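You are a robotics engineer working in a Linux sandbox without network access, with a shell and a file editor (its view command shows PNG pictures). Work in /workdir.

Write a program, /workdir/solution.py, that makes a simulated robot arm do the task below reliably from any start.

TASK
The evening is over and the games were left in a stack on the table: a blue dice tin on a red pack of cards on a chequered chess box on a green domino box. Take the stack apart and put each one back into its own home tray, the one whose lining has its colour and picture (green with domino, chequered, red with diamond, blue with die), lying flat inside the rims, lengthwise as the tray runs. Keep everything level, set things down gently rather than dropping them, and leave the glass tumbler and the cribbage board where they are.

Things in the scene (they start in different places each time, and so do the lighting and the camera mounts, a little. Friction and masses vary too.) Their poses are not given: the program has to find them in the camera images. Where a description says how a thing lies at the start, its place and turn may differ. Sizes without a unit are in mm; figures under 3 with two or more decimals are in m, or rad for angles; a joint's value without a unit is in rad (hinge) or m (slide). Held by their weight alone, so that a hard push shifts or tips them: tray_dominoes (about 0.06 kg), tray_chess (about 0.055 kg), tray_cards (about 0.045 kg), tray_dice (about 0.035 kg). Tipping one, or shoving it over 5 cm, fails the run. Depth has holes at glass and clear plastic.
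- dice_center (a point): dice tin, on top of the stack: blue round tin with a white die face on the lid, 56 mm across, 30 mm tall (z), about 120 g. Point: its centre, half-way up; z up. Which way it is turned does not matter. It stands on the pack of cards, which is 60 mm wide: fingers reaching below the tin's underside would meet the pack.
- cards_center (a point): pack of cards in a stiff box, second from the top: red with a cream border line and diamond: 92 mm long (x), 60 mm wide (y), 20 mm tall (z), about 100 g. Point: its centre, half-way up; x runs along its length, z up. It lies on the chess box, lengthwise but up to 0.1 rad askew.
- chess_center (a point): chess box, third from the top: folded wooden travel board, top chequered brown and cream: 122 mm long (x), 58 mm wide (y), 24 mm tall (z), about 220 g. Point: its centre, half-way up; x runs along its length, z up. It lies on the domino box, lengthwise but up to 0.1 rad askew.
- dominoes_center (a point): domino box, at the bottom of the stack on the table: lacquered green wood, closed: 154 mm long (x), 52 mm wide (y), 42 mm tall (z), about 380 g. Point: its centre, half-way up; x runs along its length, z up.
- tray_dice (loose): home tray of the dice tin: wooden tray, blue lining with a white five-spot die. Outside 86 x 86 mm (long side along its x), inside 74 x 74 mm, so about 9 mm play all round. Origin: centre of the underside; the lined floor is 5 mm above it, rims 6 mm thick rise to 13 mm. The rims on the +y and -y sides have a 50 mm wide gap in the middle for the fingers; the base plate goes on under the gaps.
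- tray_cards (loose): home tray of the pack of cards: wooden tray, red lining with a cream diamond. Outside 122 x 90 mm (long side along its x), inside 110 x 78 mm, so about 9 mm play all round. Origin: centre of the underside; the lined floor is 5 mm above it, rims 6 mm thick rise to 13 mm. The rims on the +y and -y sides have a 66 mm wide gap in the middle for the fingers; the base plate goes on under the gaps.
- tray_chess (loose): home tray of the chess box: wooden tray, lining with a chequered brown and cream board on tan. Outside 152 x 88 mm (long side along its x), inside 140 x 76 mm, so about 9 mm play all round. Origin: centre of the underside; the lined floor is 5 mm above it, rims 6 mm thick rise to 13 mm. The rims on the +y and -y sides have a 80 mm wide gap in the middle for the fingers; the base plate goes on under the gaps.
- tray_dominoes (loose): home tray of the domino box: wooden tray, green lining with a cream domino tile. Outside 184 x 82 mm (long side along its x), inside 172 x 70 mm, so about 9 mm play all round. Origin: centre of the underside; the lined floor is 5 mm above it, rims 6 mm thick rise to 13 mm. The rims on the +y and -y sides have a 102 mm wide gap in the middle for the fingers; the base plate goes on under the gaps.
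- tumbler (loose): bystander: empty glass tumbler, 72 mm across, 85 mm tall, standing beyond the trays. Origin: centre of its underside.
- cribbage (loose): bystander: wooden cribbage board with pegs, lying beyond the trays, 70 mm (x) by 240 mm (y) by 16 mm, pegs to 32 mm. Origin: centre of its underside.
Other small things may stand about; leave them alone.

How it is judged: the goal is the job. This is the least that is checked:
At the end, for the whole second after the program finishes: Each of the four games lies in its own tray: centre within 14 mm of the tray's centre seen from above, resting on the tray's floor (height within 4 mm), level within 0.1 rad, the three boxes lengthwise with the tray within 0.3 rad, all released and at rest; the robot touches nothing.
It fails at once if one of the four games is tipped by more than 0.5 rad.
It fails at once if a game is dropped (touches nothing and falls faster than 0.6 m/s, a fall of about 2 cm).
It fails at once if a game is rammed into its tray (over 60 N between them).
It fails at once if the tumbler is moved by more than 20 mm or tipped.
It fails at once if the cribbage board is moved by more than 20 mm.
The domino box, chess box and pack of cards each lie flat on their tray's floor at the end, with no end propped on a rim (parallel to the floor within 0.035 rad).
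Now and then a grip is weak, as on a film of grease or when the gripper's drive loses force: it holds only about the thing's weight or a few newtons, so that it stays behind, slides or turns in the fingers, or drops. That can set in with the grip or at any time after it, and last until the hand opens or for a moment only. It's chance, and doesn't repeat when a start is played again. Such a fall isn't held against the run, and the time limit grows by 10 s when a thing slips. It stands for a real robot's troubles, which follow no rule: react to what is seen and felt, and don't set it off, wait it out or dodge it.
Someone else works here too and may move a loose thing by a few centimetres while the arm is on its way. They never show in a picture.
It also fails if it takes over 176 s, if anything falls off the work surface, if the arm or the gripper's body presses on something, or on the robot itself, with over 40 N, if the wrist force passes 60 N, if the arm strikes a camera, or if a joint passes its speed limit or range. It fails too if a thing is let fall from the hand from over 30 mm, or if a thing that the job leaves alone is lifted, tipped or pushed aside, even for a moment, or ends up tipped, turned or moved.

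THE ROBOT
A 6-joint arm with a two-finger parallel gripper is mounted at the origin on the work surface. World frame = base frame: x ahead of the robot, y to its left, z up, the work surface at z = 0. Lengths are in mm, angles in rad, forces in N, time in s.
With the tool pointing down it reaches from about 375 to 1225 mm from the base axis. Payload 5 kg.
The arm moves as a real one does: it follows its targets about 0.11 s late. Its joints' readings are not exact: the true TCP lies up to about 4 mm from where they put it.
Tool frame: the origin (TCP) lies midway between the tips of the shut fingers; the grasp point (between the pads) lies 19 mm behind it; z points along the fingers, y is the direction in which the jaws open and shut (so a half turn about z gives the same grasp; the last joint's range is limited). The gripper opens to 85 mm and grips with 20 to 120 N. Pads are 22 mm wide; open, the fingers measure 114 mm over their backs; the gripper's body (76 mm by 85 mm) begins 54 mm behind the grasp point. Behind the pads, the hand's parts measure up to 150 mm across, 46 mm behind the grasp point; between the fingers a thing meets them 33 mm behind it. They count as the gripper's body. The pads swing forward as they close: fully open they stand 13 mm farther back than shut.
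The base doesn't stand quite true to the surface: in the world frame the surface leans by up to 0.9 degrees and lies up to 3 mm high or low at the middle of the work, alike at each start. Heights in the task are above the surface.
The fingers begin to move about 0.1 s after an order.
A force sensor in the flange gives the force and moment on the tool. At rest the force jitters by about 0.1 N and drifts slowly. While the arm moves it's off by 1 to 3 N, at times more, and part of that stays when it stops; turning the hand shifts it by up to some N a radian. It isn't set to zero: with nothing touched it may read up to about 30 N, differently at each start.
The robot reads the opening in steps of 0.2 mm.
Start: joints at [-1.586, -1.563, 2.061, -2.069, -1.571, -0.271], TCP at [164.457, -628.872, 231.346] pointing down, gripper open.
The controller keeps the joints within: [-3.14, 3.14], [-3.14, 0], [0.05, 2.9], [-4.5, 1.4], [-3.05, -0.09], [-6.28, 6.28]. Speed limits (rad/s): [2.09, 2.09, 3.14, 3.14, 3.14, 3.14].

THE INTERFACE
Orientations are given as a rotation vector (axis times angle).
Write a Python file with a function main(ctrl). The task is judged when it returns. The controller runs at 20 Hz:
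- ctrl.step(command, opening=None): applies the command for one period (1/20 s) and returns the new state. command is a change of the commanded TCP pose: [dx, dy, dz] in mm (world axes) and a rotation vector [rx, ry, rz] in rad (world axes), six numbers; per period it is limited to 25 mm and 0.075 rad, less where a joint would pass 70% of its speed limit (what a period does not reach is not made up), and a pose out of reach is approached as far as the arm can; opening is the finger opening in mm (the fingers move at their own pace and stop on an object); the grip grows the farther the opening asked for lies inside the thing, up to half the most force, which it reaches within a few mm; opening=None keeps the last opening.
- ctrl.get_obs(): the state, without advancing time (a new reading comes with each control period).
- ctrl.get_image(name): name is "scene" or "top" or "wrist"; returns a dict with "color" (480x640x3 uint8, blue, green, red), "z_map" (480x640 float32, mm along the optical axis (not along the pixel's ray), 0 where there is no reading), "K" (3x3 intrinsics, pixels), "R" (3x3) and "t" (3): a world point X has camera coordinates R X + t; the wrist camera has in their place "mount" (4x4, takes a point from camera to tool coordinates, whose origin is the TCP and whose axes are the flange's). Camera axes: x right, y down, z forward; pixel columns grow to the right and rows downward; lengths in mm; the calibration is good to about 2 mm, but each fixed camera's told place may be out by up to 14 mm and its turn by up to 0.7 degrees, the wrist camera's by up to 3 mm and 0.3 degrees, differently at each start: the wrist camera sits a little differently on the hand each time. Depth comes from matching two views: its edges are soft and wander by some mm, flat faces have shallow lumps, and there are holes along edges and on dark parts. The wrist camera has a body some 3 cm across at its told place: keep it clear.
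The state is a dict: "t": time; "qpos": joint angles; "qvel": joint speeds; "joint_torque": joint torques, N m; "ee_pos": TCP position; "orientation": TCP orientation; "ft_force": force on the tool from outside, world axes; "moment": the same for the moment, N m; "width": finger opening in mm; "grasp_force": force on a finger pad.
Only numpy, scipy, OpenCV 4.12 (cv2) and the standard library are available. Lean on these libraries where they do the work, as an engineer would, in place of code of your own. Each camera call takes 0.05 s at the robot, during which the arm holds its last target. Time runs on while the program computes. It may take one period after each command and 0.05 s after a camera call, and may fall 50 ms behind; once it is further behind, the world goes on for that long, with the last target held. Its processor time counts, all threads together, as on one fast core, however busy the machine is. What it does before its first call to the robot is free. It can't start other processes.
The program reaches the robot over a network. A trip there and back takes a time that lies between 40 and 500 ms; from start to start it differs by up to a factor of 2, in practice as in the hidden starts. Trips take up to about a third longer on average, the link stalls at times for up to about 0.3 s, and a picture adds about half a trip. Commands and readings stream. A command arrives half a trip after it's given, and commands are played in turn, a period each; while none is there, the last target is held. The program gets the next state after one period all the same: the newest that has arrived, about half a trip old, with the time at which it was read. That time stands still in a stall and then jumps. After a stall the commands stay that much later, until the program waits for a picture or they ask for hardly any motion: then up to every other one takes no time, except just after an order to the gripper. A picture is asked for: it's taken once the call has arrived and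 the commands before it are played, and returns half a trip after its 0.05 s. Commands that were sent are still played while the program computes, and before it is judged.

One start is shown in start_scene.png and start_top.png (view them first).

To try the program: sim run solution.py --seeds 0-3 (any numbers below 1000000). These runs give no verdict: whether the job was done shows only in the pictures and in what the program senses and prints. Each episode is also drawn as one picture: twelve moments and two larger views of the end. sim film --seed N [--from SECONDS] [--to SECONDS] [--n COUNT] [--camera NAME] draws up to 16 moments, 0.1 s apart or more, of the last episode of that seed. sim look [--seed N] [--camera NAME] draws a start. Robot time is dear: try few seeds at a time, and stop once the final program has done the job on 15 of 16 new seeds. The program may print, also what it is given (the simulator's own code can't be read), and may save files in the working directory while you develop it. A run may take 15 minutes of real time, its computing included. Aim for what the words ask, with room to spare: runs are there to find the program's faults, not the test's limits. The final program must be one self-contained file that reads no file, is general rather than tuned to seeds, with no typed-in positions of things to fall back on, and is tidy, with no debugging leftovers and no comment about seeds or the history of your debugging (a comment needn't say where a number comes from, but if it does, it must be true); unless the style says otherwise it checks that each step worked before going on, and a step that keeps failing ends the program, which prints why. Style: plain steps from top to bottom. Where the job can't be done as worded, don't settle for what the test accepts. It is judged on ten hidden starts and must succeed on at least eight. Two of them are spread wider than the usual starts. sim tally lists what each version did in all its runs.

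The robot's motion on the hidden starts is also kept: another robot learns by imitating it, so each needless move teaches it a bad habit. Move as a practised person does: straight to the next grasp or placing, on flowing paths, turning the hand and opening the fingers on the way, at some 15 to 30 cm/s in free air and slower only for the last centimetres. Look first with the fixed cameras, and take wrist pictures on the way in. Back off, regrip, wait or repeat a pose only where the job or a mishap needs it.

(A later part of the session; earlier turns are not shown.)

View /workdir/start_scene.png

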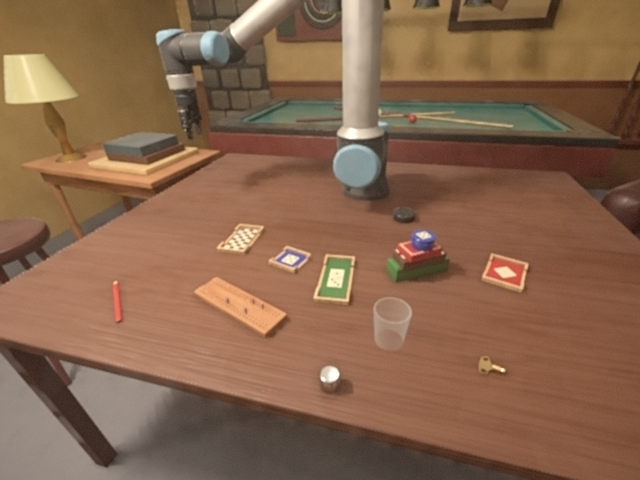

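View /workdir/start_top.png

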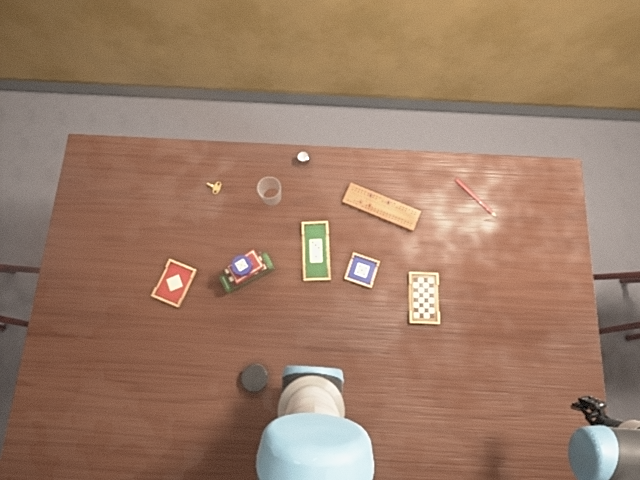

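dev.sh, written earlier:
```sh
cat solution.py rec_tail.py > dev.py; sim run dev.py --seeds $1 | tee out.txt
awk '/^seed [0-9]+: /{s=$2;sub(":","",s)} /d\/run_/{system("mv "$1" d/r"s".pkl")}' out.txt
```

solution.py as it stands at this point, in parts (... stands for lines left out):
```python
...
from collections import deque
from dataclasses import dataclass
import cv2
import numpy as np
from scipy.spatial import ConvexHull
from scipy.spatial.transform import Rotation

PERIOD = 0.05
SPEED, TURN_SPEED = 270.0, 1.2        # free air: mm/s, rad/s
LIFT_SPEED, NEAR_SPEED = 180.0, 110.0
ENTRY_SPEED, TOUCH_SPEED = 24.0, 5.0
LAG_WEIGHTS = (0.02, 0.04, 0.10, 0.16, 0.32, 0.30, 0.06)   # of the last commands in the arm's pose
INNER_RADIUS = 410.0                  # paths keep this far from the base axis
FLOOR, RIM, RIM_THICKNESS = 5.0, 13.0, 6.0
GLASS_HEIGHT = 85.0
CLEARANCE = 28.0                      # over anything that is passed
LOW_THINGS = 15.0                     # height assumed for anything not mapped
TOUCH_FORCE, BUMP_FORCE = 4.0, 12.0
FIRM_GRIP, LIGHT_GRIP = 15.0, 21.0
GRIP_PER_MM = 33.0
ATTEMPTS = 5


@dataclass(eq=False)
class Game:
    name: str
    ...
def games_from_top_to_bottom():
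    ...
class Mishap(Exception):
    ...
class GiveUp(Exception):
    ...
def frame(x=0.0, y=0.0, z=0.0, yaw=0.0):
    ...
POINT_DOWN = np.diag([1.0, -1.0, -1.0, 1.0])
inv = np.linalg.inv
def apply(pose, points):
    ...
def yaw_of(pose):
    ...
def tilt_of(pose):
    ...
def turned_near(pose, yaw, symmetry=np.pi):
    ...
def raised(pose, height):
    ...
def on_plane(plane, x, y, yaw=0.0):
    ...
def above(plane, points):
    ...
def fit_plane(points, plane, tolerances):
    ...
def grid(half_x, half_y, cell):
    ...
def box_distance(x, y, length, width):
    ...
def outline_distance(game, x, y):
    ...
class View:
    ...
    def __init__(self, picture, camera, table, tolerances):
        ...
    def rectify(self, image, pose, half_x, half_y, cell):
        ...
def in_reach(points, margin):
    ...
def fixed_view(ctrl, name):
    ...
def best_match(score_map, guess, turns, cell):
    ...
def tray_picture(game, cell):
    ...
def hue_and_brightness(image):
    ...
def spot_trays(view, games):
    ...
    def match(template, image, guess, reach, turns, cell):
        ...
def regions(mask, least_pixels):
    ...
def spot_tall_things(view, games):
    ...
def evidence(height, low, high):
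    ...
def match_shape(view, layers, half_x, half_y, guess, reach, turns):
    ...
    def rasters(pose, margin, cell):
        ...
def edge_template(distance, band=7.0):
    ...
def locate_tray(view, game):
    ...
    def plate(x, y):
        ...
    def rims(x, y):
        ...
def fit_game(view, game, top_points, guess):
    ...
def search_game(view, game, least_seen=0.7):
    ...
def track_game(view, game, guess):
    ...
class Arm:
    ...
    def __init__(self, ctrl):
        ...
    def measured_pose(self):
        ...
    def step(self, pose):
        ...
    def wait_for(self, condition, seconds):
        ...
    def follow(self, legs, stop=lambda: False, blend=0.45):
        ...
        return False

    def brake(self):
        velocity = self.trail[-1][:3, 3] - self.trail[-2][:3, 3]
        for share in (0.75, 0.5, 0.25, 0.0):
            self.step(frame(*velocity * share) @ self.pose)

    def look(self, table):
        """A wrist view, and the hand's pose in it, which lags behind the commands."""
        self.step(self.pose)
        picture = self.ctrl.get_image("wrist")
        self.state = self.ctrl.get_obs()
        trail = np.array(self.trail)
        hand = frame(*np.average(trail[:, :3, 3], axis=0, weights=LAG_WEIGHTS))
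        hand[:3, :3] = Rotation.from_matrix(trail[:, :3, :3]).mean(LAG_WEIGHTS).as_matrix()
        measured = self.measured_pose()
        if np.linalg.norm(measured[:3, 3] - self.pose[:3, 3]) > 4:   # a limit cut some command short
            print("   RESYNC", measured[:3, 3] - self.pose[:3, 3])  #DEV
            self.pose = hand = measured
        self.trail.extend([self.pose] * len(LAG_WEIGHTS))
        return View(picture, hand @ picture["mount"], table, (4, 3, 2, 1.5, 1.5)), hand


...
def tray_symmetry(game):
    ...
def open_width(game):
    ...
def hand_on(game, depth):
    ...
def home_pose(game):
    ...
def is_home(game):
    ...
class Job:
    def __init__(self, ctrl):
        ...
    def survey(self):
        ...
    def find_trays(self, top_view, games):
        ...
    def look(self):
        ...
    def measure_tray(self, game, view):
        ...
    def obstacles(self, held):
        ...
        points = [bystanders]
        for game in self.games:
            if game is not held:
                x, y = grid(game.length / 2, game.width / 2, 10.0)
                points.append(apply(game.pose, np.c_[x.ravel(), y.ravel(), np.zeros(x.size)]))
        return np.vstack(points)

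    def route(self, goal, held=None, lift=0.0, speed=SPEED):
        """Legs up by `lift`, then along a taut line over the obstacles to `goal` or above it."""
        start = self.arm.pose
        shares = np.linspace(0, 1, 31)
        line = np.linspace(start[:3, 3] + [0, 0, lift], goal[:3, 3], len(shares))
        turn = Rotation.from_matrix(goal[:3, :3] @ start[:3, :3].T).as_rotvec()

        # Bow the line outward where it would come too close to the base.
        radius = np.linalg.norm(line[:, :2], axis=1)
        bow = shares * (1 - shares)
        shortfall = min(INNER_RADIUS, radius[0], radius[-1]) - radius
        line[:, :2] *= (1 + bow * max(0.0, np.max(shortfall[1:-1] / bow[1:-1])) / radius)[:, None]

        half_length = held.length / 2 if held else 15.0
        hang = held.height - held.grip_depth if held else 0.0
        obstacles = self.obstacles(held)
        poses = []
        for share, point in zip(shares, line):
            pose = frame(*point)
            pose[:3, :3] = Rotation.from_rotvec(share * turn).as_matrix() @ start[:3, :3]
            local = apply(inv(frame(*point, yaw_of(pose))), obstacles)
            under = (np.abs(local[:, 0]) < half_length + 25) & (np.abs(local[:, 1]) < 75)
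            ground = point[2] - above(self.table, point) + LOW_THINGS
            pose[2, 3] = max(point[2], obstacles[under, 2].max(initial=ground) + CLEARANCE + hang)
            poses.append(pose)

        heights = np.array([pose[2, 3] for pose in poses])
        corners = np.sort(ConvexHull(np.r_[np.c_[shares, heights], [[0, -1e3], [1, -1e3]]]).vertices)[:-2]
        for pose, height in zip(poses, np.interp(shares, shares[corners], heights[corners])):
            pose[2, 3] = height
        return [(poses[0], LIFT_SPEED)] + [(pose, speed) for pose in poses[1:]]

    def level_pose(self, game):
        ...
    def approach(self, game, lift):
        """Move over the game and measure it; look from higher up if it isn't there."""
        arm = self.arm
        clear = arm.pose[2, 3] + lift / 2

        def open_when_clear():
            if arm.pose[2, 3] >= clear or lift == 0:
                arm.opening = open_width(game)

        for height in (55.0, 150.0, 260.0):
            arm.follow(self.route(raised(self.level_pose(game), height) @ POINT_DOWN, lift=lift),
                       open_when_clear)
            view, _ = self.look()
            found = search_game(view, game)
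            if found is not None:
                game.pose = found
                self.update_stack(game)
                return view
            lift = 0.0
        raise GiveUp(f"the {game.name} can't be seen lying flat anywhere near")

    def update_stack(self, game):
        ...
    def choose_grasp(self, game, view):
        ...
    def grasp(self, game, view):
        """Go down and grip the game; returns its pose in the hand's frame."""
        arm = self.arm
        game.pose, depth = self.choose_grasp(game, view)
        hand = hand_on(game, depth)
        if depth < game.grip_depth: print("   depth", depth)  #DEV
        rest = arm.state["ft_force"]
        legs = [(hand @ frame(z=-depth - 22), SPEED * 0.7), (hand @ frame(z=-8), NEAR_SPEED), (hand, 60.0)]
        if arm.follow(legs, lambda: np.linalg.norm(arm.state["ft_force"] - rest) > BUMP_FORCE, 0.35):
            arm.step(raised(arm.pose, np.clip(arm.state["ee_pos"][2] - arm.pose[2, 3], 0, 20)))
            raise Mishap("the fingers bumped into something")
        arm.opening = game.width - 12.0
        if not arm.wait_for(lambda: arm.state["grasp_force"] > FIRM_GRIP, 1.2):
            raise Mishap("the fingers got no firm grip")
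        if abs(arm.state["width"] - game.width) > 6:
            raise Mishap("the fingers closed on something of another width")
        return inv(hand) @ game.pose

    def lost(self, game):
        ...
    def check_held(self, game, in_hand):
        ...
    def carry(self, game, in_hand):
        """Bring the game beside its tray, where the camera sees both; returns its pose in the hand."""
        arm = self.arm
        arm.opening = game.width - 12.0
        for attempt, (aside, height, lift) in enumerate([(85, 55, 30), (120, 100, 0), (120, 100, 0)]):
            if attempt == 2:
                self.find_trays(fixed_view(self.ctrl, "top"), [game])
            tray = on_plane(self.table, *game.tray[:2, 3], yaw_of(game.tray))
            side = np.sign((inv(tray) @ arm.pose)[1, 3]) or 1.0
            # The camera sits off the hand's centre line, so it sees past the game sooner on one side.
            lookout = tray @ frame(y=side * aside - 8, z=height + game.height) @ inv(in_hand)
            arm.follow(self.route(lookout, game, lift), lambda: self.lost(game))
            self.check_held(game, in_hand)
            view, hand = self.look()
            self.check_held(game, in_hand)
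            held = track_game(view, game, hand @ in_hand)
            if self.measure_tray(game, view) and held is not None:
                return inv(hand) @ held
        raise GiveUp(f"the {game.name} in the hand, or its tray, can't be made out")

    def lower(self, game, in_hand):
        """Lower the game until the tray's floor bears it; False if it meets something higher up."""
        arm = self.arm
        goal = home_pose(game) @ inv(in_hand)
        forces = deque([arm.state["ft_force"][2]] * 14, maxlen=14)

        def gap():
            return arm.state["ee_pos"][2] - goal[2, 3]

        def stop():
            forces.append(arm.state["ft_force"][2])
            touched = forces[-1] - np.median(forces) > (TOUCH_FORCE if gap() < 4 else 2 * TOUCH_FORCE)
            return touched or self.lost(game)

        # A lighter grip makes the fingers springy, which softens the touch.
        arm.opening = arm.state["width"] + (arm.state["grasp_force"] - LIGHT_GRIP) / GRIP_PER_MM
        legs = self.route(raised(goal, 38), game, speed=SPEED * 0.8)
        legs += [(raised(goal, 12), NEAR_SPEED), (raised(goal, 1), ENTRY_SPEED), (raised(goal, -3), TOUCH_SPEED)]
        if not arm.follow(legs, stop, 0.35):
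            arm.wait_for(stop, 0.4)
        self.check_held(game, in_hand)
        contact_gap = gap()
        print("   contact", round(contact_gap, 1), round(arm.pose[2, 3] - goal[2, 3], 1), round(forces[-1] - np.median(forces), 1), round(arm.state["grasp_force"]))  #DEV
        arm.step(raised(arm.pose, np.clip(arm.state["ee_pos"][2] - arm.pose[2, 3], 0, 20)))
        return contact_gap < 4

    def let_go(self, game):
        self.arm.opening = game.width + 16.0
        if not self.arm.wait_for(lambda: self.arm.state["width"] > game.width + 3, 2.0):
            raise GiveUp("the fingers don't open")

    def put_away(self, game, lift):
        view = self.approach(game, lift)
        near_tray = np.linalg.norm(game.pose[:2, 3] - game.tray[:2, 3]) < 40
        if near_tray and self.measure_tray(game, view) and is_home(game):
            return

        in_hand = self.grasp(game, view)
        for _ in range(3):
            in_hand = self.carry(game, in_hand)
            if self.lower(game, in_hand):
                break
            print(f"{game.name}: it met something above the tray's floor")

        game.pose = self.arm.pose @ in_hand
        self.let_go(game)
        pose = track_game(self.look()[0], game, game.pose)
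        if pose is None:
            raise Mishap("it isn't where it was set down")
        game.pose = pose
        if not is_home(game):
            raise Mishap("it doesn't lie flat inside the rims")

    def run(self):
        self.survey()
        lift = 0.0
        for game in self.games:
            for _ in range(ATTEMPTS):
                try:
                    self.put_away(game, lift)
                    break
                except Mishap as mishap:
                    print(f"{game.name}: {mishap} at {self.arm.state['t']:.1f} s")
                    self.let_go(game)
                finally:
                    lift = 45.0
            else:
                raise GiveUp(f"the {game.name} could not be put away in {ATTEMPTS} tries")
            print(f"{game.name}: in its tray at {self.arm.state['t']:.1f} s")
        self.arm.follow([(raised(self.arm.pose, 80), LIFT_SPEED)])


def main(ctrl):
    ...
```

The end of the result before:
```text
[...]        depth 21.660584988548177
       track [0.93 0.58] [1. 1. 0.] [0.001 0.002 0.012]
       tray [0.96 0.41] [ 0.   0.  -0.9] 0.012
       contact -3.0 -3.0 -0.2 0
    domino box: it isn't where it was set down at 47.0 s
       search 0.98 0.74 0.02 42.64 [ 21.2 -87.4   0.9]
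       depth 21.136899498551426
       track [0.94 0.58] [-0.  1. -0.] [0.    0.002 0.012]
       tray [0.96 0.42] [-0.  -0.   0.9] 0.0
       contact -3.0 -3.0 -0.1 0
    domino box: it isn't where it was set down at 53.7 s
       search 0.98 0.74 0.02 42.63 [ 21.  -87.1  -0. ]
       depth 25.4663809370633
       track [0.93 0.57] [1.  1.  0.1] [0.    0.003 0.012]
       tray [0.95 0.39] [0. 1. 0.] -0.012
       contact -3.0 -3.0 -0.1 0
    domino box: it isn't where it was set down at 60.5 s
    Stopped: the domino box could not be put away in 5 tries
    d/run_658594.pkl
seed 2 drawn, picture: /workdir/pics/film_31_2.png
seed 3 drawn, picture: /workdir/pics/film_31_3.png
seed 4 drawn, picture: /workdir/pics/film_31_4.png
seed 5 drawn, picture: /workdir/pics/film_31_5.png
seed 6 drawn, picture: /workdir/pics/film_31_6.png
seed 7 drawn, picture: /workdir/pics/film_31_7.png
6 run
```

```bash
cd /workdir; python3 pl.py 5 15.3 18.2; echo; python3 pl.py 5 22.3 25.2; echo;  python3 pl.py 5 35 41.3
```

View /workdir/m.png

View /workdir/pics/film_31_3.png

```text
15.41 cmd 101.70 z 109.96 [-1.3  1.7 -1.4] 58.4 66.1 48.0
15.46 cmd 94.43 z 109.82 [-1.7 -0.8 -1. ] 58.4 66.1 48.0
15.50 cmd 85.71 z 109.79 [-1.7 -5.9 -1.2] 58.4 66.1 48.0
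15.55 cmd 77.18 z 109.19 [-1.7 -3.6 -1.1] 58.4 66.1 48.0
15.61 cmd 70.40 z 106.72 [-2.1 -2.4 -0.8] 58.4 66.1 48.0
15.66 cmd 66.11 z 102.54 [-0.9 -3.7  0.1] 58.4 66.1 48.0
15.71 cmd 64.06 z 96.35 [-0.7 -1.7 -1.5] 58.4 66.1 48.0
15.76 cmd 63.43 z 88.69 [-1.2 -1.2 -1.6] 58.4 66.1 48.0
15.81 cmd 63.35 z 80.73 [-0.7 -2.2 -1.8] 58.4 66.1 48.0
15.86 cmd 63.35 z 73.86 [-0.7 -2.7 -1.8] 58.4 66.1 48.0
16.16 cmd 63.29 z 63.25 [-1.2 -3.2 -0.8] 58.4 66.1 59.75298998104442
16.21 cmd 63.04 z 63.25 [-1.1 -3.3 -0.7] 58.4 66.1 59.75298998104442
16.26 cmd 62.48 z 63.25 [-0.9 -3.4 -0.9] 58.4 66.1 59.75298998104442
16.32 cmd 61.62 z 63.21 [-1.  -4.  -0.5] 59.5 19.4 59.75298998104442
16.37 cmd 60.56 z 63.06 [-0.7 -4.1 -1. ] 59.7 9.2 59.75298998104442
16.42 cmd 59.45 z 62.59 [-0.5 -5.2 -0.4] 59.7 9.0 59.75298998104442
16.47 cmd 58.34 z 61.99 [ 0.6 -4.4 -0.6] 59.7 9.0 59.75298998104442
16.52 cmd 57.22 z 61.18 [-0.8 -4.4 -0.4] 59.7 9.0 59.75298998104442
16.56 cmd 55.88 z 60.35 [-0.4 -4.1 -2.1] 59.7 9.0 59.75298998104442
16.61 cmd 53.80 z 59.26 [-0.1 -3.8 -2. ] 59.7 9.0 59.75298998104442
16.67 cmd 50.54 z 57.94 [-1.  -3.  -1.3] 59.7 9.0 59.75298998104442
16.71 cmd 46.10 z 56.88 [-0.6 -2.5 -0.5] 59.7 9.0 59.75298998104442
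16.77 cmd 40.87 z 54.86 [-2.1 -2.2  0.7] 59.7 9.0 59.75298998104442
16.82 cmd 35.48 z 52.27 [-2.4 -1.6  0.7] 59.7 9.0 59.75298998104442
16.87 cmd 30.56 z 48.68 [-1.8 -2.1 -0.4] 59.7 9.0 59.75298998104442
16.92 cmd 26.57 z 44.19 [-0.8 -2.7 -0.5] 59.7 9.0 59.75298998104442
16.97 cmd 23.75 z 39.27 [-0.2 -2.3 -0.1] 59.7 9.0 59.75298998104442
17.01 cmd 21.91 z 35.11 [-0.4 -2.   0.4] 59.7 9.0 59.75298998104442
17.07 cmd 20.58 z 29.87 [-1.  -2.8 -0.9] 59.7 9.0 59.75298998104442
17.12 cmd 19.38 z 26.36 [-0.9 -3.3 -1.1] 59.7 9.0 59.75298998104442
17.17 cmd 18.18 z 23.68 [ 0.1 -2.6 -1. ] 59.7 9.0 59.75298998104442
17.21 cmd 16.98 z 22.05 [-0.6 -2.5 -1.7] 59.7 9.0 59.75298998104442
17.26 cmd 15.80 z 20.52 [-0.5 -2.6 -0.6] 59.7 9.0 59.75298998104442
17.32 cmd 14.70 z 19.00 [-1.5 -2.8 -0.3] 59.7 9.0 59.75298998104442
17.37 cmd 13.79 z 17.79 [-1.3 -2.7 -0.2] 59.7 9.0 59.75298998104442
17.42 cmd 13.14 z 16.60 [-1.5 -2.9 -0.5] 59.7 9.0 59.75298998104442
17.47 cmd 12.72 z 15.47 [-1.2 -3.  -1.4] 59.7 9.0 59.75298998104442
17.51 cmd 12.43 z 14.62 [-0.9 -3.  -1.2] 59.7 9.0 59.75298998104442
17.57 cmd 12.18 z 13.66 [-1.2 -3.2 -1.2] 59.7 9.0 59.75298998104442
17.62 cmd 11.93 z 13.11 [-4.8 -0.8 13.9] 59.7 10.4 59.75298998104442
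17.66 cmd 13.10 z 13.05 [-4.7 -0.6 16.4] 59.7 10.5 59.75298998104442
17.70 cmd 13.10 z 12.99 [-5.6  0.1 20. ] 59.7 10.9 76.0
17.76 cmd 13.10 z 12.92 [-5.1  0.2 18.3] 59.7 10.7 76.0
17.82 cmd 13.10 z 13.05 [-1.1 -3.   0.7] 59.7 8.7 76.0
17.87 cmd 13.10 z 13.08 [-1.4 -2.9 -0.6] 61.3 0.0 76.0
17.92 cmd 13.10 z 13.09 [-0.8 -3.  -0. ] 67.9 0.0 76.0
17.96 cmd 13.10 z 13.10 [-1.1 -2.9 -0.3] 73.7 0.0 76.0
18.19 cmd 13.34 z 13.11 [-1.  -2.8 -0.1] 75.9 0.0 76.0

22.32 cmd 79.62 z 83.35 [-0.7 -1.7 -2.1] 56.6 66.5 46.0
22.37 cmd 78.59 z 82.34 [-0.9 -1.3 -1.2] 56.6 66.5 46.0
22.42 cmd 77.55 z 81.31 [-0.7 -1.8 -0.8] 56.6 66.5 46.0
22.46 cmd 76.51 z 80.45 [-0.8 -2.  -1.7] 56.6 66.5 46.0
22.51 cmd 75.48 z 79.41 [-1.8 -3.4 -1.6] 56.6 66.5 46.0
22.57 cmd 74.44 z 78.20 [-0.7 -3.4 -1.8] 56.6 66.5 46.0
22.61 cmd 73.40 z 77.34 [-1.5 -2.2 -1.7] 56.6 66.5 46.0
22.66 cmd 72.37 z 76.30 [-1.1 -1.7 -1.9] 56.6 66.5 46.0
22.72 cmd 71.33 z 75.09 [-1.7 -1.6 -0.9] 56.6 66.5 46.0
22.77 cmd 70.29 z 74.05 [-0.6 -1.7 -1.4] 56.6 66.5 46.0
22.81 cmd 69.26 z 73.19 [-0.4 -1.8 -2.2] 56.6 66.5 46.0
22.87 cmd 68.22 z 71.98 [-1.5 -3.1 -2. ] 56.6 66.5 46.0
22.91 cmd 67.18 z 71.11 [-2.2 -1.9 -1.4] 56.6 66.5 46.0
22.96 cmd 66.15 z 70.07 [-1.6 -0.6 -2.6] 56.6 66.5 46.0
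23.02 cmd 65.11 z 68.87 [-0.5 -2.2 -2.5] 56.6 66.5 46.0
23.07 cmd 64.07 z 67.83 [-0.4 -2.  -3. ] 56.6 66.5 46.0
23.12 cmd 63.05 z 66.79 [-1.3 -2.7 -1.4] 56.6 66.5 46.0
23.15 cmd 62.09 z 66.10 [-2.  -1.6 -2.5] 56.6 66.5 46.0
23.22 cmd 61.26 z 64.74 [-2.5 -2.3 -1.3] 56.6 66.5 46.0
23.26 cmd 60.62 z 63.91 [-3.2 -1.6 -1.9] 56.6 66.5 46.0
23.32 cmd 60.21 z 62.71 [-2.1 -0.8 -3.1] 56.6 66.5 46.0
23.36 cmd 60.00 z 61.94 [-1.3 -1.7 -1.5] 56.6 66.5 46.0
23.42 cmd 59.92 z 61.03 [-0.5 -0.8 -2.2] 56.6 66.5 46.0
23.46 cmd 59.91 z 60.55 [-1.4 -0.  -2.2] 56.6 66.5 46.0
23.52 cmd 59.91 z 60.10 [-1.7 -0.2 -2. ] 56.6 66.5 46.0
23.74 cmd 59.86 z 59.78 [-1.4 -2.6 -2.1] 56.6 66.5 57.98880741466176
23.79 cmd 59.66 z 59.78 [-1.3 -2.8 -1.8] 56.6 66.5 57.98880741466176
23.83 cmd 59.21 z 59.78 [-1.1 -2.8 -2.1] 56.6 66.5 57.98880741466176
23.89 cmd 58.52 z 59.72 [-1.8 -2.8 -1.4] 57.7 12.8 57.98880741466176
23.94 cmd 57.67 z 59.56 [-2.1 -4.1 -1.5] 57.9 0.7 57.98880741466176
23.99 cmd 56.77 z 59.25 [-1.6 -3.8 -1. ] 57.9 0.8 57.98880741466176
24.03 cmd 55.87 z 58.82 [-2.8 -4.6  0.6] 57.9 0.0 57.98880741466176
24.08 cmd 54.97 z 58.12 [-1.9 -3.8 -0.1] 57.9 0.0 57.98880741466176
24.14 cmd 53.93 z 57.29 [-0.9 -3.8 -0.3] 57.9 0.0 57.98880741466176
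24.19 cmd 52.30 z 56.50 [-1.6 -3.1  0.2] 57.9 0.0 57.98880741466176
24.24 cmd 49.60 z 55.63 [-1.8 -1.6 -0.1] 57.9 0.0 57.98880741466176
24.29 cmd 45.64 z 54.64 [-1.3 -0.8  1. ] 57.9 0.0 57.98880741466176
24.34 cmd 40.71 z 53.27 [-1.7 -0.4  0.9] 57.9 0.0 57.98880741466176
24.39 cmd 35.35 z 51.16 [-1.1 -0.8  1. ] 57.9 0.0 57.98880741466176
24.43 cmd 30.20 z 48.64 [-0.5  0.1  1.1] 57.9 0.0 57.98880741466176
24.49 cmd 25.88 z 43.93 [-1.4 -1.8  0.3] 57.9 0.0 57.98880741466176
24.54 cmd 22.72 z 39.10 [-1.4 -1.4 -0.1] 57.9 0.0 57.98880741466176
24.59 cmd 20.67 z 34.08 [-1.3 -2.1  0.1] 57.9 0.0 57.98880741466176
24.64 cmd 19.27 z 29.43 [-0.5 -1.7 -0.9] 57.9 0.0 57.98880741466176
24.69 cmd 18.07 z 25.58 [-1.1 -1.2 -0.3] 57.9 0.0 57.98880741466176
24.74 cmd 16.87 z 22.75 [-0.7 -2.  -0.8] 57.9 0.0 57.98880741466176
24.79 cmd 15.67 z 20.65 [-0.8 -1.4 -0.4] 57.9 0.0 57.98880741466176
24.84 cmd 14.47 z 19.09 [-0.7 -2.4  0.1] 57.9 0.0 57.98880741466176
24.89 cmd 13.32 z 17.78 [-1.  -1.9  0.7] 57.9 0.0 57.98880741466176
24.94 cmd 12.34 z 16.54 [-0.9 -2.   0.5] 57.9 0.0 57.98880741466176
24.98 cmd 11.62 z 15.74 [-1.1 -2.2  0.7] 57.9 0.0 57.98880741466176
25.03 cmd 11.15 z 14.49 [-6.1 -0.4 21.2] 57.9 10.3 57.98880741466176
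25.08 cmd 14.49 z 14.01 [-8.9  0.  36.7] 57.9 18.3 57.98880741466176
25.13 cmd 14.73 z 13.69 [-11.9   0.3  48.7] 57.9 23.9 46.0
25.19 cmd 15.79 z 13.72 [-10.3  -0.1  43.2] 57.9 21.7 46.0

35.05 cmd 29.79 z 47.56 [-1.5 -1.4  0.7] 75.9 0.0 76.0
35.10 cmd 26.45 z 42.16 [-1.3 -0.9 -0.7] 75.9 0.0 76.0
35.15 cmd 24.15 z 37.07 [-1.  -1.   0.4] 75.9 0.0 76.0
35.20 cmd 22.84 z 32.52 [-1.5 -1.  -0.7] 75.9 0.0 76.0
35.25 cmd 22.28 z 28.84 [-0.5 -1.5 -0.3] 75.9 0.0 76.0
35.30 cmd 22.16 z 26.09 [-1.1 -1.3 -0.1] 75.9 0.0 76.0
35.35 cmd 22.16 z 24.16 [-1.1 -1.2  0.2] 75.9 0.0 40.0
35.39 cmd 22.16 z 23.14 [-1.2 -1.3  0.3] 75.9 0.0 40.0
35.44 cmd 22.16 z 22.49 [-0.9 -1.1  0.4] 75.9 0.0 40.0
35.49 cmd 22.16 z 22.23 [-1.  -1.1  0.6] 75.5 0.0 40.0
35.54 cmd 22.16 z 22.16 [-0.9 -1.1  0.6] 69.0 0.0 40.0
35.60 cmd 22.16 z 22.14 [-1.2 -1.1  0.7] 60.8 0.0 40.0
35.64 cmd 22.16 z 22.14 [-1.2 -1.   0.8] 54.6 0.0 40.0
35.70 cmd 22.16 z 22.49 [-1.9 -1.2  5.7] 51.1 66.0 40.0
35.74 cmd 22.39 z 22.43 [-1.2 -1.2  4.4] 51.1 65.6 40.0
35.80 cmd 23.45 z 22.43 [-1.  -0.9  4.1] 51.1 65.6 40.0
35.85 cmd 26.01 z 22.45 [-0.  -1.7  2.1] 51.1 65.4 40.0
35.90 cmd 30.51 z 22.52 [-0.9 -1.2 -2.8] 51.1 64.7 40.0
35.94 cmd 36.95 z 22.80 [-1.2 -1.  -3.7] 51.1 64.6 40.0
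35.99 cmd 44.69 z 24.18 [-1.2 -1.6 -4.8] 51.1 64.6 40.0
36.05 cmd 52.55 z 27.75 [-0.8 -1.  -5.1] 51.1 64.6 40.0
36.09 cmd 59.32 z 31.77 [-0.7 -1.2 -5.1] 51.1 64.6 40.0
36.15 cmd 64.39 z 39.22 [-0.3 -1.6 -5.1] 51.1 64.6 40.0
36.20 cmd 67.73 z 46.53 [ 0.1 -3.  -3.3] 51.1 64.6 40.0
36.24 cmd 69.73 z 52.54 [-0.5 -3.  -1.9] 51.1 64.6 40.0
36.30 cmd 70.97 z 59.73 [-0.5 -3.1 -1. ] 51.5 29.2 40.0
36.35 cmd 71.98 z 64.41 [ 0.  -4.7 -6.5] 50.8 69.8 40.0
36.40 cmd 72.97 z 67.55 [ 0.5 -3.6 -2.6] 50.8 69.3 40.0
36.45 cmd 73.89 z 69.59 [ 0.  -2.5 -2.1] 50.8 69.3 40.0
36.50 cmd 74.68 z 70.96 [-0.6 -2.8 -3. ] 50.8 69.3 40.0
36.54 cmd 75.31 z 71.88 [-0.7 -1.8 -2.4] 50.8 69.3 40.0
36.60 cmd 75.75 z 73.02 [-1.2 -3.  -2.1] 50.8 69.3 40.0
36.64 cmd 76.04 z 73.75 [-1.7 -2.1 -2.9] 50.8 69.3 40.0
36.70 cmd 76.24 z 74.62 [-1.  -1.7 -2.9] 50.8 69.3 40.0
36.75 cmd 76.41 z 75.19 [-1.9 -2.3 -4.2] 50.8 69.3 40.0
36.80 cmd 76.57 z 75.61 [-2.  -4.1 -3.3] 50.8 69.3 40.0
36.85 cmd 76.73 z 75.90 [-1.  -2.5 -3.7] 50.8 69.3 40.0
36.90 cmd 76.89 z 76.11 [-1.5 -2.  -2.9] 50.8 69.3 40.0
36.94 cmd 77.05 z 76.27 [-0.9 -2.1 -3.3] 50.8 69.3 40.0
36.99 cmd 77.21 z 76.44 [-0.7 -1.3 -3.5] 50.8 69.3 40.0
37.05 cmd 77.37 z 76.63 [-1.3 -2.2 -3.1] 50.8 69.3 40.0
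37.09 cmd 77.53 z 76.76 [-0.8 -1.9 -4.1] 50.8 69.3 40.0
37.15 cmd 77.69 z 76.95 [-1.3 -2.8 -4.3] 50.8 69.3 40.0
37.19 cmd 77.85 z 77.08 [-1.3 -2.2 -2. ] 50.8 69.3 40.0
37.19 cmd 78.01 z 77.08 [-1.3 -2.2 -2. ] 50.8 69.3 40.0
37.19 cmd 78.17 z 77.08 [-1.3 -2.2 -2. ] 50.8 69.3 40.0
37.19 cmd 78.33 z 77.08 [-1.3 -2.2 -2. ] 50.8 69.3 40.0
37.19 cmd 78.49 z 77.08 [-1.3 -2.2 -2. ] 50.8 69.3 40.0
37.44 cmd 78.65 z 77.52 [-2.1 -0.6 -3. ] 50.8 69.3 40.0
37.49 cmd 78.81 z 77.60 [-0.8 -2.2 -3.4] 50.8 69.3 40.0
37.55 cmd 78.98 z 77.80 [ 0.3 -6.8 -3.3] 50.8 69.3 40.0
37.60 cmd 79.14 z 77.98 [-0.8 -3.7 -3. ] 50.8 69.3 40.0
37.64 cmd 79.30 z 78.04 [-0.7 -3.3 -3.3] 50.8 69.3 40.0
37.69 cmd 79.46 z 78.12 [-1.9 -2.4 -2.9] 50.8 69.3 40.0
37.75 cmd 79.62 z 78.27 [-1.9 -2.4 -1.9] 50.8 69.3 40.0
37.80 cmd 79.78 z 78.42 [-1.5 -2.1 -3.2] 50.8 69.3 40.0
37.84 cmd 79.94 z 78.56 [-1.3 -2.4 -3.3] 50.8 69.3 40.0
37.89 cmd 80.10 z 78.72 [-1.1 -1.9 -3.7] 50.8 69.3 40.0
37.95 cmd 80.25 z 78.91 [-1.2 -0.9 -2.3] 50.8 69.3 40.0
37.99 cmd 80.39 z 79.04 [-0.7 -0.6 -2.7] 50.8 69.3 40.0
38.05 cmd 80.51 z 79.23 [-1.9 -1.9 -3.1] 50.8 69.3 40.0
38.10 cmd 80.58 z 79.39 [-1.9 -1.5 -3. ] 50.8 69.3 40.0
38.13 cmd 80.63 z 79.49 [-1.3 -2.6 -2.8] 50.8 69.3 40.0
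38.19 cmd 80.65 z 79.67 [-1.7 -2.3 -4.1] 50.8 69.3 40.0
38.25 cmd 80.66 z 79.91 [-1.3 -2.7 -1.9] 50.8 69.3 40.0
38.28 cmd 80.66 z 79.98 [-0.3 -3.1 -3.7] 50.8 69.3 40.0
38.34 cmd 80.66 z 80.13 [ 1.8 -2.7 -3.6] 50.8 69.3 40.0
38.40 cmd 80.66 z 80.26 [-0.5 -2.5 -4.5] 50.8 69.3 40.0
38.45 cmd 80.66 z 80.35 [-0.7 -3.2 -2.8] 50.8 69.3 40.0
38.50 cmd 80.66 z 80.41 [-0.2 -2.3 -3.7] 50.8 69.3 40.0
38.54 cmd 80.65 z 80.44 [-2.1 -3.7 -3.9] 50.8 69.3 40.0
38.60 cmd 80.63 z 80.46 [-0.2 -3.8 -3.2] 50.8 69.3 40.0
38.64 cmd 80.58 z 80.47 [ 0.2 -2.9 -3.1] 50.8 69.3 40.0
38.70 cmd 80.48 z 80.48 [-0.1 -2.7 -3.2] 50.8 69.4 40.0
38.74 cmd 80.29 z 80.47 [-1.2 -2.  -4.2] 50.8 69.4 40.0
38.80 cmd 79.88 z 80.43 [-2.  -2.5 -2.6] 50.8 69.4 40.0
38.84 cmd 79.09 z 80.45 [-1.8 -3.  -3.7] 50.8 69.4 40.0
38.90 cmd 77.80 z 80.46 [-1.1 -1.5 -3.3] 50.8 69.4 40.0
38.95 cmd 76.00 z 80.45 [-1.7 -1.5 -3.6] 50.8 69.4 40.0
38.99 cmd 73.79 z 80.42 [-0.8 -2.1 -3.3] 50.8 69.4 40.0
39.05 cmd 71.36 z 80.32 [-1.1 -1.8 -2.7] 50.8 69.4 40.0
39.10 cmd 69.01 z 80.14 [-1.1 -3.2 -3. ] 50.8 69.4 40.0
39.14 cmd 66.98 z 79.84 [-1.8 -3.1 -2.3] 50.8 69.4 40.0
39.19 cmd 65.46 z 79.21 [-1.4 -2.7 -2. ] 50.8 69.4 40.0
39.25 cmd 64.49 z 77.96 [-1.3 -2.2 -1.5] 50.8 69.4 40.0
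39.29 cmd 64.00 z 76.68 [-1.1 -2.3 -2.3] 50.8 69.4 40.0
39.34 cmd 63.83 z 74.76 [-1.3 -1.2 -2.9] 50.8 69.4 40.0
39.40 cmd 63.81 z 72.19 [-1.3 -2.5 -2.4] 50.8 69.4 40.0
39.45 cmd 63.81 z 69.93 [-2.2 -2.8 -2.8] 50.8 69.4 40.0
39.86 cmd 63.77 z 63.58 [-1.2 -1.7 -2.9] 50.8 69.4 52.3036234221025
39.91 cmd 63.61 z 63.58 [-1.2 -1.9 -2.8] 50.8 69.4 52.3036234221025
39.96 cmd 63.26 z 63.58 [-1.1 -1.8 -2.8] 50.8 69.4 52.3036234221025
40.01 cmd 62.73 z 63.52 [-2.2 -2.5 -2.4] 51.7 15.5 52.3036234221025
40.06 cmd 62.07 z 63.48 [-2.3 -3.6  0.2] 52.4 0.3 52.3036234221025
40.10 cmd 61.38 z 63.30 [-1.3 -4.2 -0. ] 52.4 0.0 52.3036234221025
40.15 cmd 60.68 z 63.01 [-1.4 -2.9  0.2] 52.4 0.0 52.3036234221025
40.21 cmd 59.99 z 62.50 [-1.1 -3.3  0.3] 52.4 0.0 52.3036234221025
40.26 cmd 59.30 z 61.95 [-0.8 -2.4 -0. ] 52.4 0.0 52.3036234221025
40.31 cmd 58.38 z 61.32 [-1.  -3.4 -0.3] 52.4 0.0 52.3036234221025
40.36 cmd 56.73 z 60.65 [-1.7 -2.5  0.5] 52.4 0.0 52.3036234221025
40.41 cmd 53.83 z 59.94 [-2.  -3.3  0.1] 52.4 0.0 52.3036234221025
40.46 cmd 49.64 z 59.08 [-2.3 -1.5  0.9] 52.4 0.0 52.3036234221025
40.51 cmd 44.56 z 57.78 [-0.9 -0.8  1.5] 52.4 0.0 52.3036234221025
40.55 cmd 39.41 z 56.03 [-0.1  0.6  1.5] 52.4 0.0 52.3036234221025
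40.60 cmd 35.03 z 52.93 [-0.5 -1.   1. ] 52.4 0.0 52.3036234221025
40.65 cmd 31.81 z 48.77 [-0.5 -0.   0.5] 52.4 0.0 52.3036234221025
40.71 cmd 29.72 z 43.20 [-1.  -1.6  0.7] 52.4 0.0 52.3036234221025
40.75 cmd 28.31 z 39.30 [-1.2 -1.5  0.1] 52.4 0.0 52.3036234221025
40.81 cmd 27.11 z 34.75 [-1.2 -1.8  0.4] 52.4 0.0 52.3036234221025
40.85 cmd 25.91 z 32.21 [-1.2 -2.4  0.6] 52.4 0.0 52.3036234221025
40.91 cmd 24.71 z 29.68 [-1.8 -1.6  0.6] 52.4 0.0 52.3036234221025
40.96 cmd 23.51 z 28.12 [-0.9 -2.2  0.6] 52.4 0.0 52.3036234221025
41.01 cmd 22.36 z 26.81 [-0.3 -2.5  0.8] 52.4 0.0 52.3036234221025
41.06 cmd 21.37 z 25.58 [-0.9 -1.8  1.1] 52.4 0.0 52.3036234221025
41.11 cmd 20.63 z 24.39 [-1.2 -1.3  1.4] 52.4 0.0 52.3036234221025
41.16 cmd 20.15 z 23.23 [-0.4 -1.3  0.7] 52.4 0.0 52.3036234221025
41.21 cmd 19.84 z 22.17 [-1.  -1.3  0.4] 52.4 0.0 52.3036234221025
41.25 cmd 19.59 z 21.42 [-0.6 -1.3  0.1] 52.4 0.0 52.3036234221025
```

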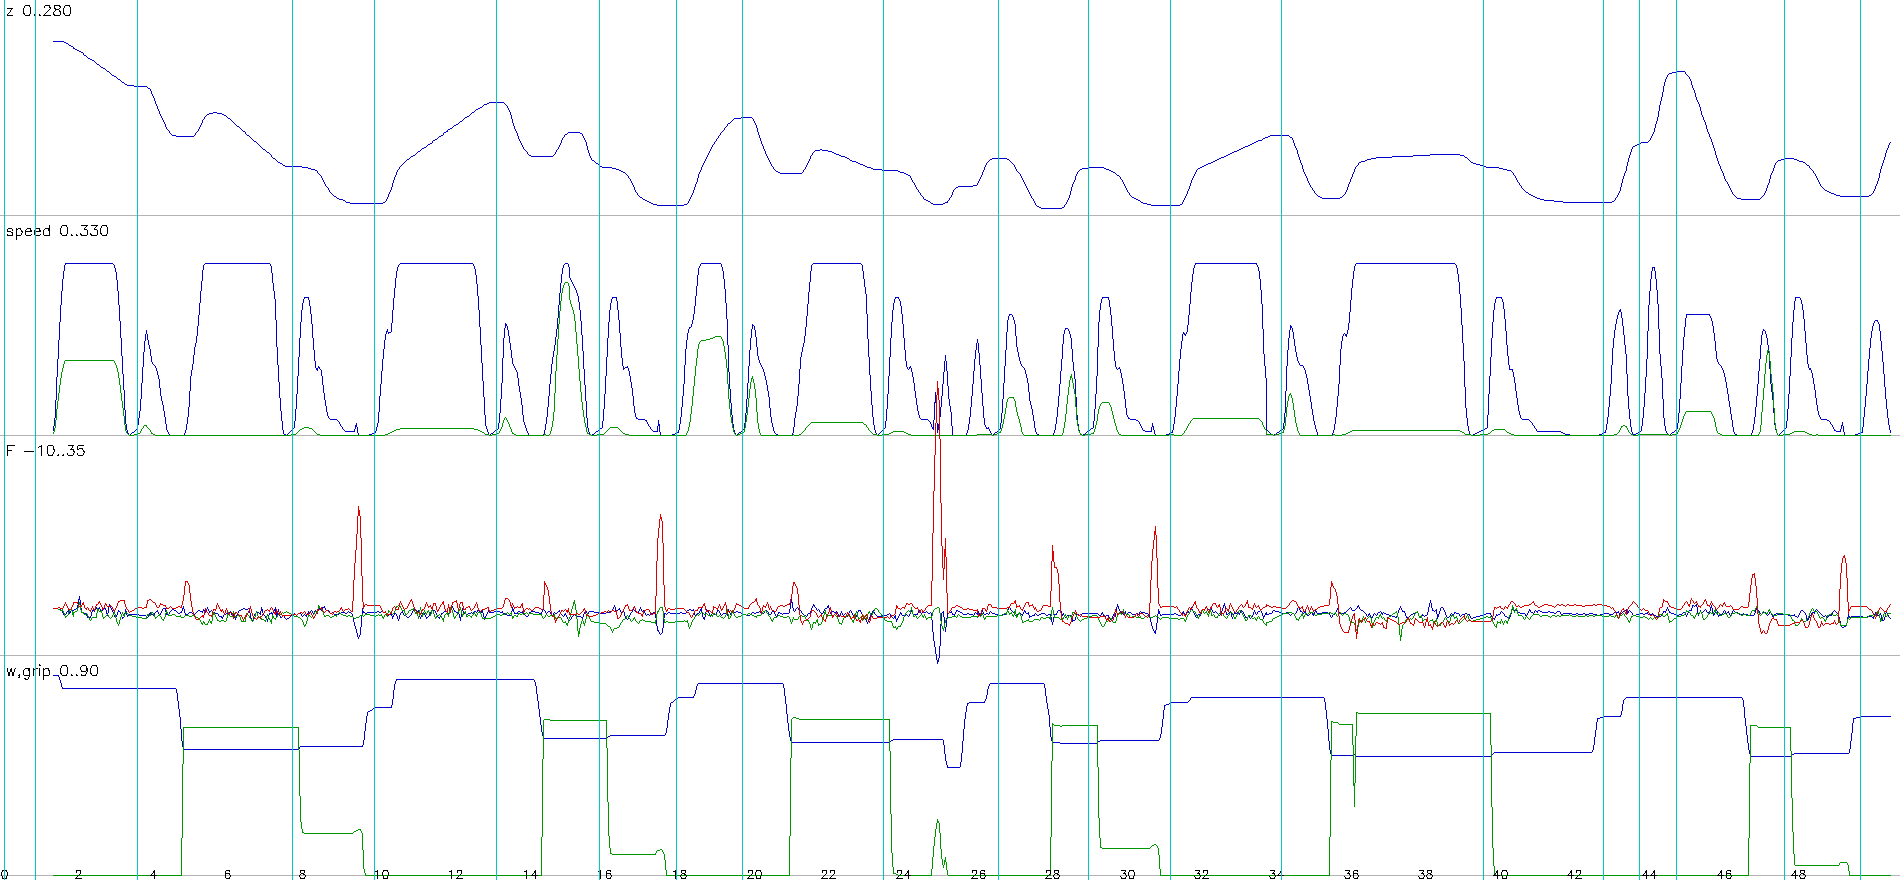

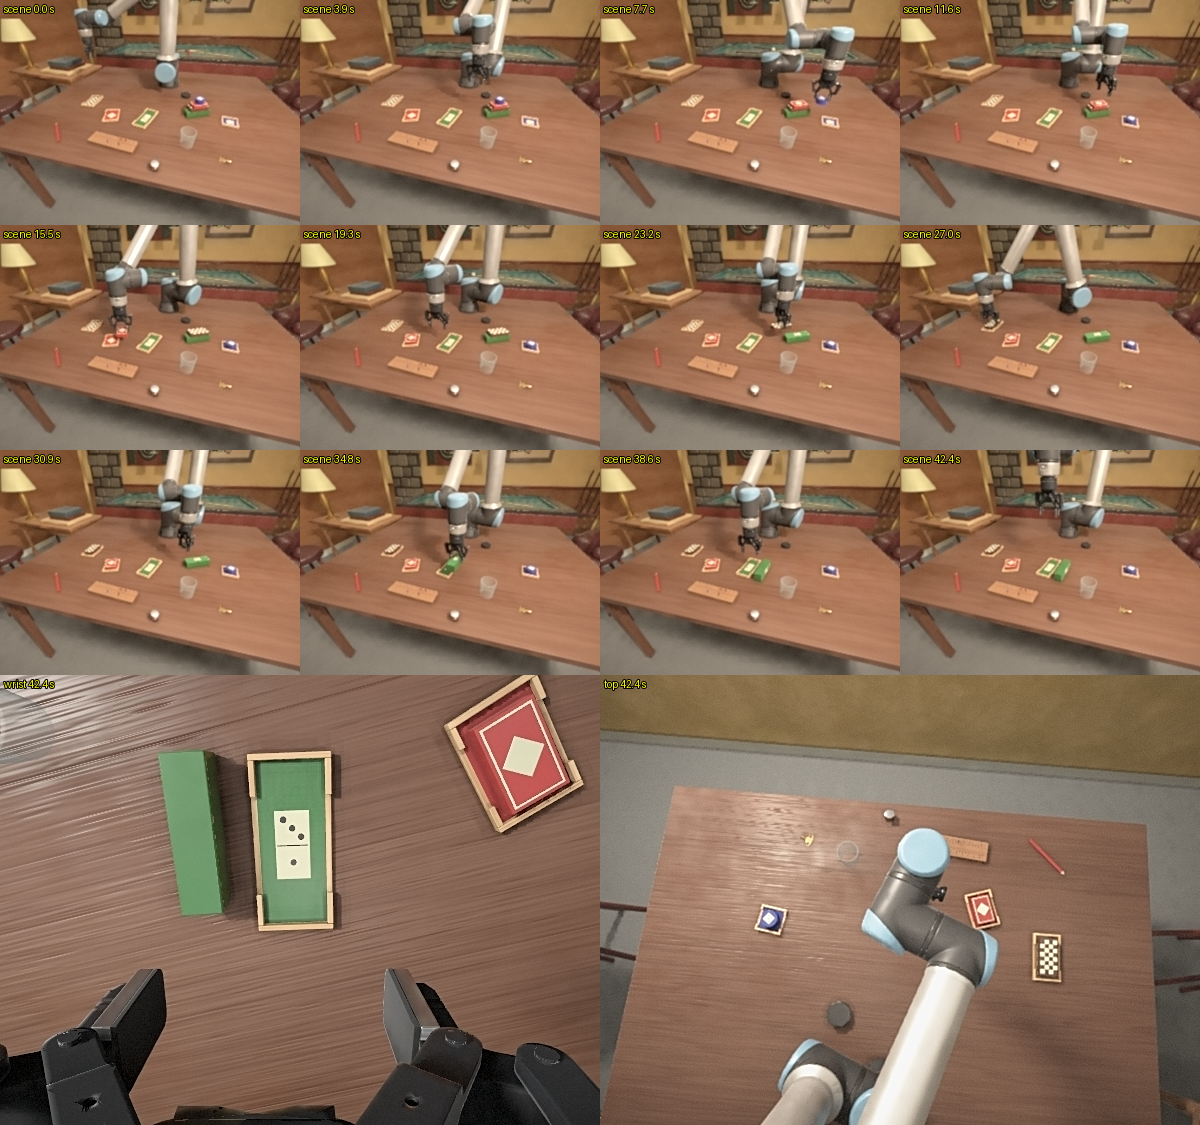

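```bash
cd /workdir; python3 - <<'E'
import pickle,numpy as np
for s,t0 in((2,35.2),(3,2.9)):
    L,P=pickle.load(open(f'd/r{s}.pkl','rb'))
    t=np.array([r['t'] for c,o,r in L]);p=np.array([r['ee_pos'] for c,o,r in L])
    print(s,p[np.searchsorted(t,t0)].round(),'tray',p[np.searchsorted(t,37.7 if s==3 else 38.8)].round(),[round(o['t'],1) for *_,o in P])
s=open('solution.py').read()
def rep(a,b):
    global s
    assert s.count(a)==1,a
    s=s.replace(a,b)
rep('ENTRY_SPEED, TOUCH_SPEED = 24.0, 5.0','ENTRY_SPEED, TOUCH_SPEED = 25.0, 7.0\nTOUCH_LEAD = 1.0                      # how far the command may run ahead while feeling for the floor')
rep('FIRM_GRIP, LIGHT_GRIP = 15.0, 21.0\nGRIP_PER_MM = 33.0','FIRM_GRIP = 15.0\nSLIDE_SIGN = 2.0                      # change of pad force that tells of a slide')
a=s.index('    def lower(self');b=s.index('    def let_go')
s=s[:a]+'''    def lower(self, game, in_hand):
        """Lower the game onto its tray's floor; returns "down", "slid" or "blocked"."""
        arm = self.arm
        goal = home_pose(game) @ inv(in_hand)
        forces = deque([arm.state["ft_force"][2]] * 16, maxlen=16)
        grip = arm.state["grasp_force"]

        def gap():
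            return arm.state["ee_pos"][2] - goal[2, 3]

        def touched():
            return arm.state["ft_force"][2] - np.median(forces) > TOUCH_FORCE * (1 if gap() < 4 else 2)

        def slid():
            return gap() > 4 and abs(arm.state["grasp_force"] - grip) > SLIDE_SIGN

        def felt_something():
            forces.append(arm.state["ft_force"][2])
            return touched() or slid() or self.lost(game)

        legs = self.route(raised(goal, 38), game, in_hand, speed=SPEED * 0.8) if gap() > 38 else []
        legs += [(raised(goal, min(gap(), 12)), NEAR_SPEED), (raised(goal, 1.5), ENTRY_SPEED)]
        arm.follow(legs, felt_something, 0.35)

        # The contact is stiff and the news of it late, so never lead the reported height by much.
        for _ in range(round(3 / PERIOD)):
            if felt_something() or gap() < -3:
                break
            lead = arm.state["ee_pos"][2] - arm.pose[2, 3]
            arm.step(raised(arm.pose, -np.clip(TOUCH_LEAD - lead, 0, TOUCH_SPEED * PERIOD)))
        self.check_held(game, in_hand)
        print("   contact", round(gap(), 1), round(arm.pose[2, 3] - goal[2, 3], 1), round(forces[-1] - np.median(forces), 1), round(arm.state["grasp_force"] - grip, 1))  #DEV
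        outcome = "down" if gap() <= 4 else "blocked" if touched() else "slid"
        if outcome == "slid" and gap() > 25:
            arm.brake()
        else:
            arm.ease_off()
        return outcome

    def set_down(self, game, in_hand):
        """Carry the game to its tray and lower it, looking again after a slide or a block."""
        in_hand = self.carry(game, in_hand)
        for _ in range(2 * ATTEMPTS):
            outcome = self.lower(game, in_hand)
            if outcome == "down":
                break
            print(f"{game.name}: {outcome} on the way down at {self.arm.state['t']:.1f} s")
            if outcome == "blocked":
                in_hand = self.carry(game, in_hand)
            else:
                view, hand = self.look()
                self.check_held(game, in_hand)
                held = track_game(view, game, hand @ in_hand)
                in_hand = self.carry(game, in_hand) if held is None else inv(hand) @ held
        else:
            raise GiveUp(f"the {game.name} can't be lowered onto its tray's floor")
        game.pose = self.arm.pose @ in_hand

'''+s[b:]
a=s.index('        in_hand = self.grasp(game, view)\n        for _');b=s.index('        self.let_go(game)\n        pose = track')
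s=s[:a]+'        self.set_down(game, self.grasp(game, view))\n'+s[b:]
rep('''            arm.step(raised(arm.pose, np.clip(arm.state["ee_pos"][2] - arm.pose[2, 3], 0, 20)))
            raise Mishap("the fingers b''','''            arm.ease_off()
            raise Mishap("the fingers b''')
rep('''    def look(self, table):''','''    def ease_off(self):
        """Take back what the command has gone below the height last reported."""
        self.step(raised(self.pose, np.clip(self.state["ee_pos"][2] - self.pose[2, 3], 0, 20)))

    def look(self, table):''')
rep('def route(self, goal, held=None, lift=0.0,','def route(self, goal, held=None, in_hand=None, lift=0.0,')
rep('hang = held.height - held.grip_depth if held else 0.0','hang = max(0.0, held.height + in_hand[2, 3]) if held else 0.0')
rep('self.route(lookout, game, lift)','self.route(lookout, game, in_hand, lift)')
rep('''        arm = self.arm
        arm.opening = game.width - 12.0
        for attempt''','''        arm = self.arm
        for attempt''')
open('solution.py','w').write(s)
E
bash dev.sh 2-3
```

```text
2 [ 455. -131.   85.] tray [ 427. -313.   24.] [0.1, 4.9, 8.4, 11.0, 13.6, 17.9, 20.5, 23.9, 27.0, 29.5, 31.5, 35.8, 38.9, 39.9, 42.6, 45.9, 47.0, 49.5, 52.6, 53.6, 56.2, 59.3, 60.2, 62.9, 65.9]
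3 [ 379. -166.  197.] tray [560. -41.  24.] [0.1, 4.7, 7.1, 10.1, 11.8, 15.7, 18.0, 20.9, 25.5, 27.9, 31.5, 34.7, 37.8, 38.9, 39.9, 41.0]
seed 2: ran (40.71 s, 0.73 s of it while the program computed)
  peaks (forces smoothed over 0.04 s; joint_speed as a share of its limit): {'wrist_N': 20.14, 'joint_speed': 0.33}; upsets: ['tray_dominoes was moved 19 mm at 35.2 s']
  printed:
       search 0.92 0.95 0.02 116.4 [-6.1  0.8  1. ]
       track [0.89 0.86] [-0.   0.  -0.7] [-0.001  0.007  0.   ]
       tray [0.93 0.69] [-10.   -6.    6.4] 0.0
       contact -0.5 -1.4 8.1 0.7
       track [0.96 0.98] [ 1.  -0.   0.1] [0.001 0.007 0.   ]
       placed [ 1.   0.  -0.4] 0.007 0.0
    dice tin: in its tray at 11.2 s
       search 0.97 0.95 0.02 86.57 [-5.7 -4.   0.1]
       track [0.95 0.77] [-0.   0.1 -6.9] [-0.003  0.023  0.   ]
       tray [0.96 0.49] [-13.  -3.   9.] 0.012
       contact 0.0 -0.8 5.1 0.6
       track [0.98 0.92] [-0. -0.  0.] [-0.001  0.     0.   ]
       placed [-0.  -0.   0.1] 0.001 0.0
    pack of cards: in its tray at 20.7 s
       search 0.95 0.96 0.02 66.5 [-2.1 -0.2 -0.1]
       track [0.94 0.63] [-0.   0.  -0.6] [-0.001 -0.    -0.   ]
       tray [0.94 0.49] [-9.  -6.   3.1] 0.012
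       contact -0.0 -0.8 5.2 0.6
       track [0.96 0.73] [-0.  0. -0.] [-0.002  0.001 -0.012]
       placed [-0.  0. -0.] 0.002 -0.012
    chess box: in its tray at 29.5 s
       search 0.95 0.97 0.02 42.52 [ 1.3  2.5 -0.1]
       track [0.92 0.58] [-0.   0.  -0.3] [-0.     0.002  0.   ]
       tray [0.94 0.6 ] [  7.  -13.    8.9] -0.012
       contact -0.2 -0.9 16.8 2.1
       track [0.95 0.64] [ 0.  -0.   0.1] [0.    0.004 0.   ]
       placed [-0.   0.  -0.1] 0.004 0.0
    domino box: in its tray at 38.5 s
    d/run_299696.pkl
seed 3: ran (43.48 s, 0.66 s of it while the program computed)
  peaks (forces smoothed over 0.04 s; joint_speed as a share of its limit): {'wrist_N': 20.83, 'joint_speed': 0.43}; upsets: ['tray_dominoes was moved 25 mm at 2.8 s']
  printed:
       search 0.94 0.94 0.01 115.82 [ 6.8 10.9  4.8]
       track [0.91 0.82] [ 1.   1.  -1.1] [0.001 0.005 0.   ]
       tray [0.88 0.83] [3.  8.  2.7] -0.012
       contact -0.6 -1.6 5.8 0.3
       track [0.96 0.98] [ 0. -1.  0.] [-0.001  0.008  0.   ]
       placed [-0.  -1.  -0.6] 0.008 0.0
    dice tin: in its tray at 10.2 s
       search 0.95 0.95 0.01 86.15 [ 2.7 -3.5  0.3]
       track [0.94 0.7 ] [ 0.   0.  -1.2] [-0.001 -0.001  0.024]
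       tray [0.94 0.51] [ 1.   9.  10.7] 0.012
       contact -0.1 -0.8 5.9 0.6
       track [0.95 0.84] [-0.  -0.   0.1] [ 0.     0.001 -0.024]
       placed [-0. -0.  0.] 0.001 -0.024
    pack of cards: in its tray at 18.3 s
       search 0.92 0.96 0.01 66.2 [-1.2 -0.1 -0.3]
    chess box: it slipped out of the fingers at 23.2 s
       search 0.91 0.96 0.01 66.17 [-0.7  3.9 -1.2]
       track [0.94 0.62] [-0.   0.  -1.1] [-0.001  0.     0.   ]
       tray [0.96 0.44] [-2.   7.  13.7] 0.012
       contact -0.2 -1.0 6.1 0.7
       track [0.94 0.73] [-0. -0.  0.] [-0.     0.002 -0.012]
       placed [ 0.   0.  -0.2] 0.002 -0.012
    chess box: in its tray at 31.9 s
       search 0.91 0.96 0.01 42.33 [ 1.8 -1.2 -0. ]
       track [0.93 0.56] [-1.   0.  -0.9] [0.001 0.003 0.   ]
       tray [0.95 0.3 ] [-19.   28.    7.9] -0.024
       contact -0.3 -1.2 12.4 1.3
       track [0.93 0.63] [ 0.  -0.   0.1] [-0.     0.004  0.   ]
       placed [-0.   0.  -0.2] 0.004 0.0
    domino box: in its tray at 41.3 s
    d/run_601859.pkl
seed 2 drawn, picture: /workdir/pics/film_33_2.png
seed 3 drawn, picture: /workdir/pics/film_33_3.png
2 run
```

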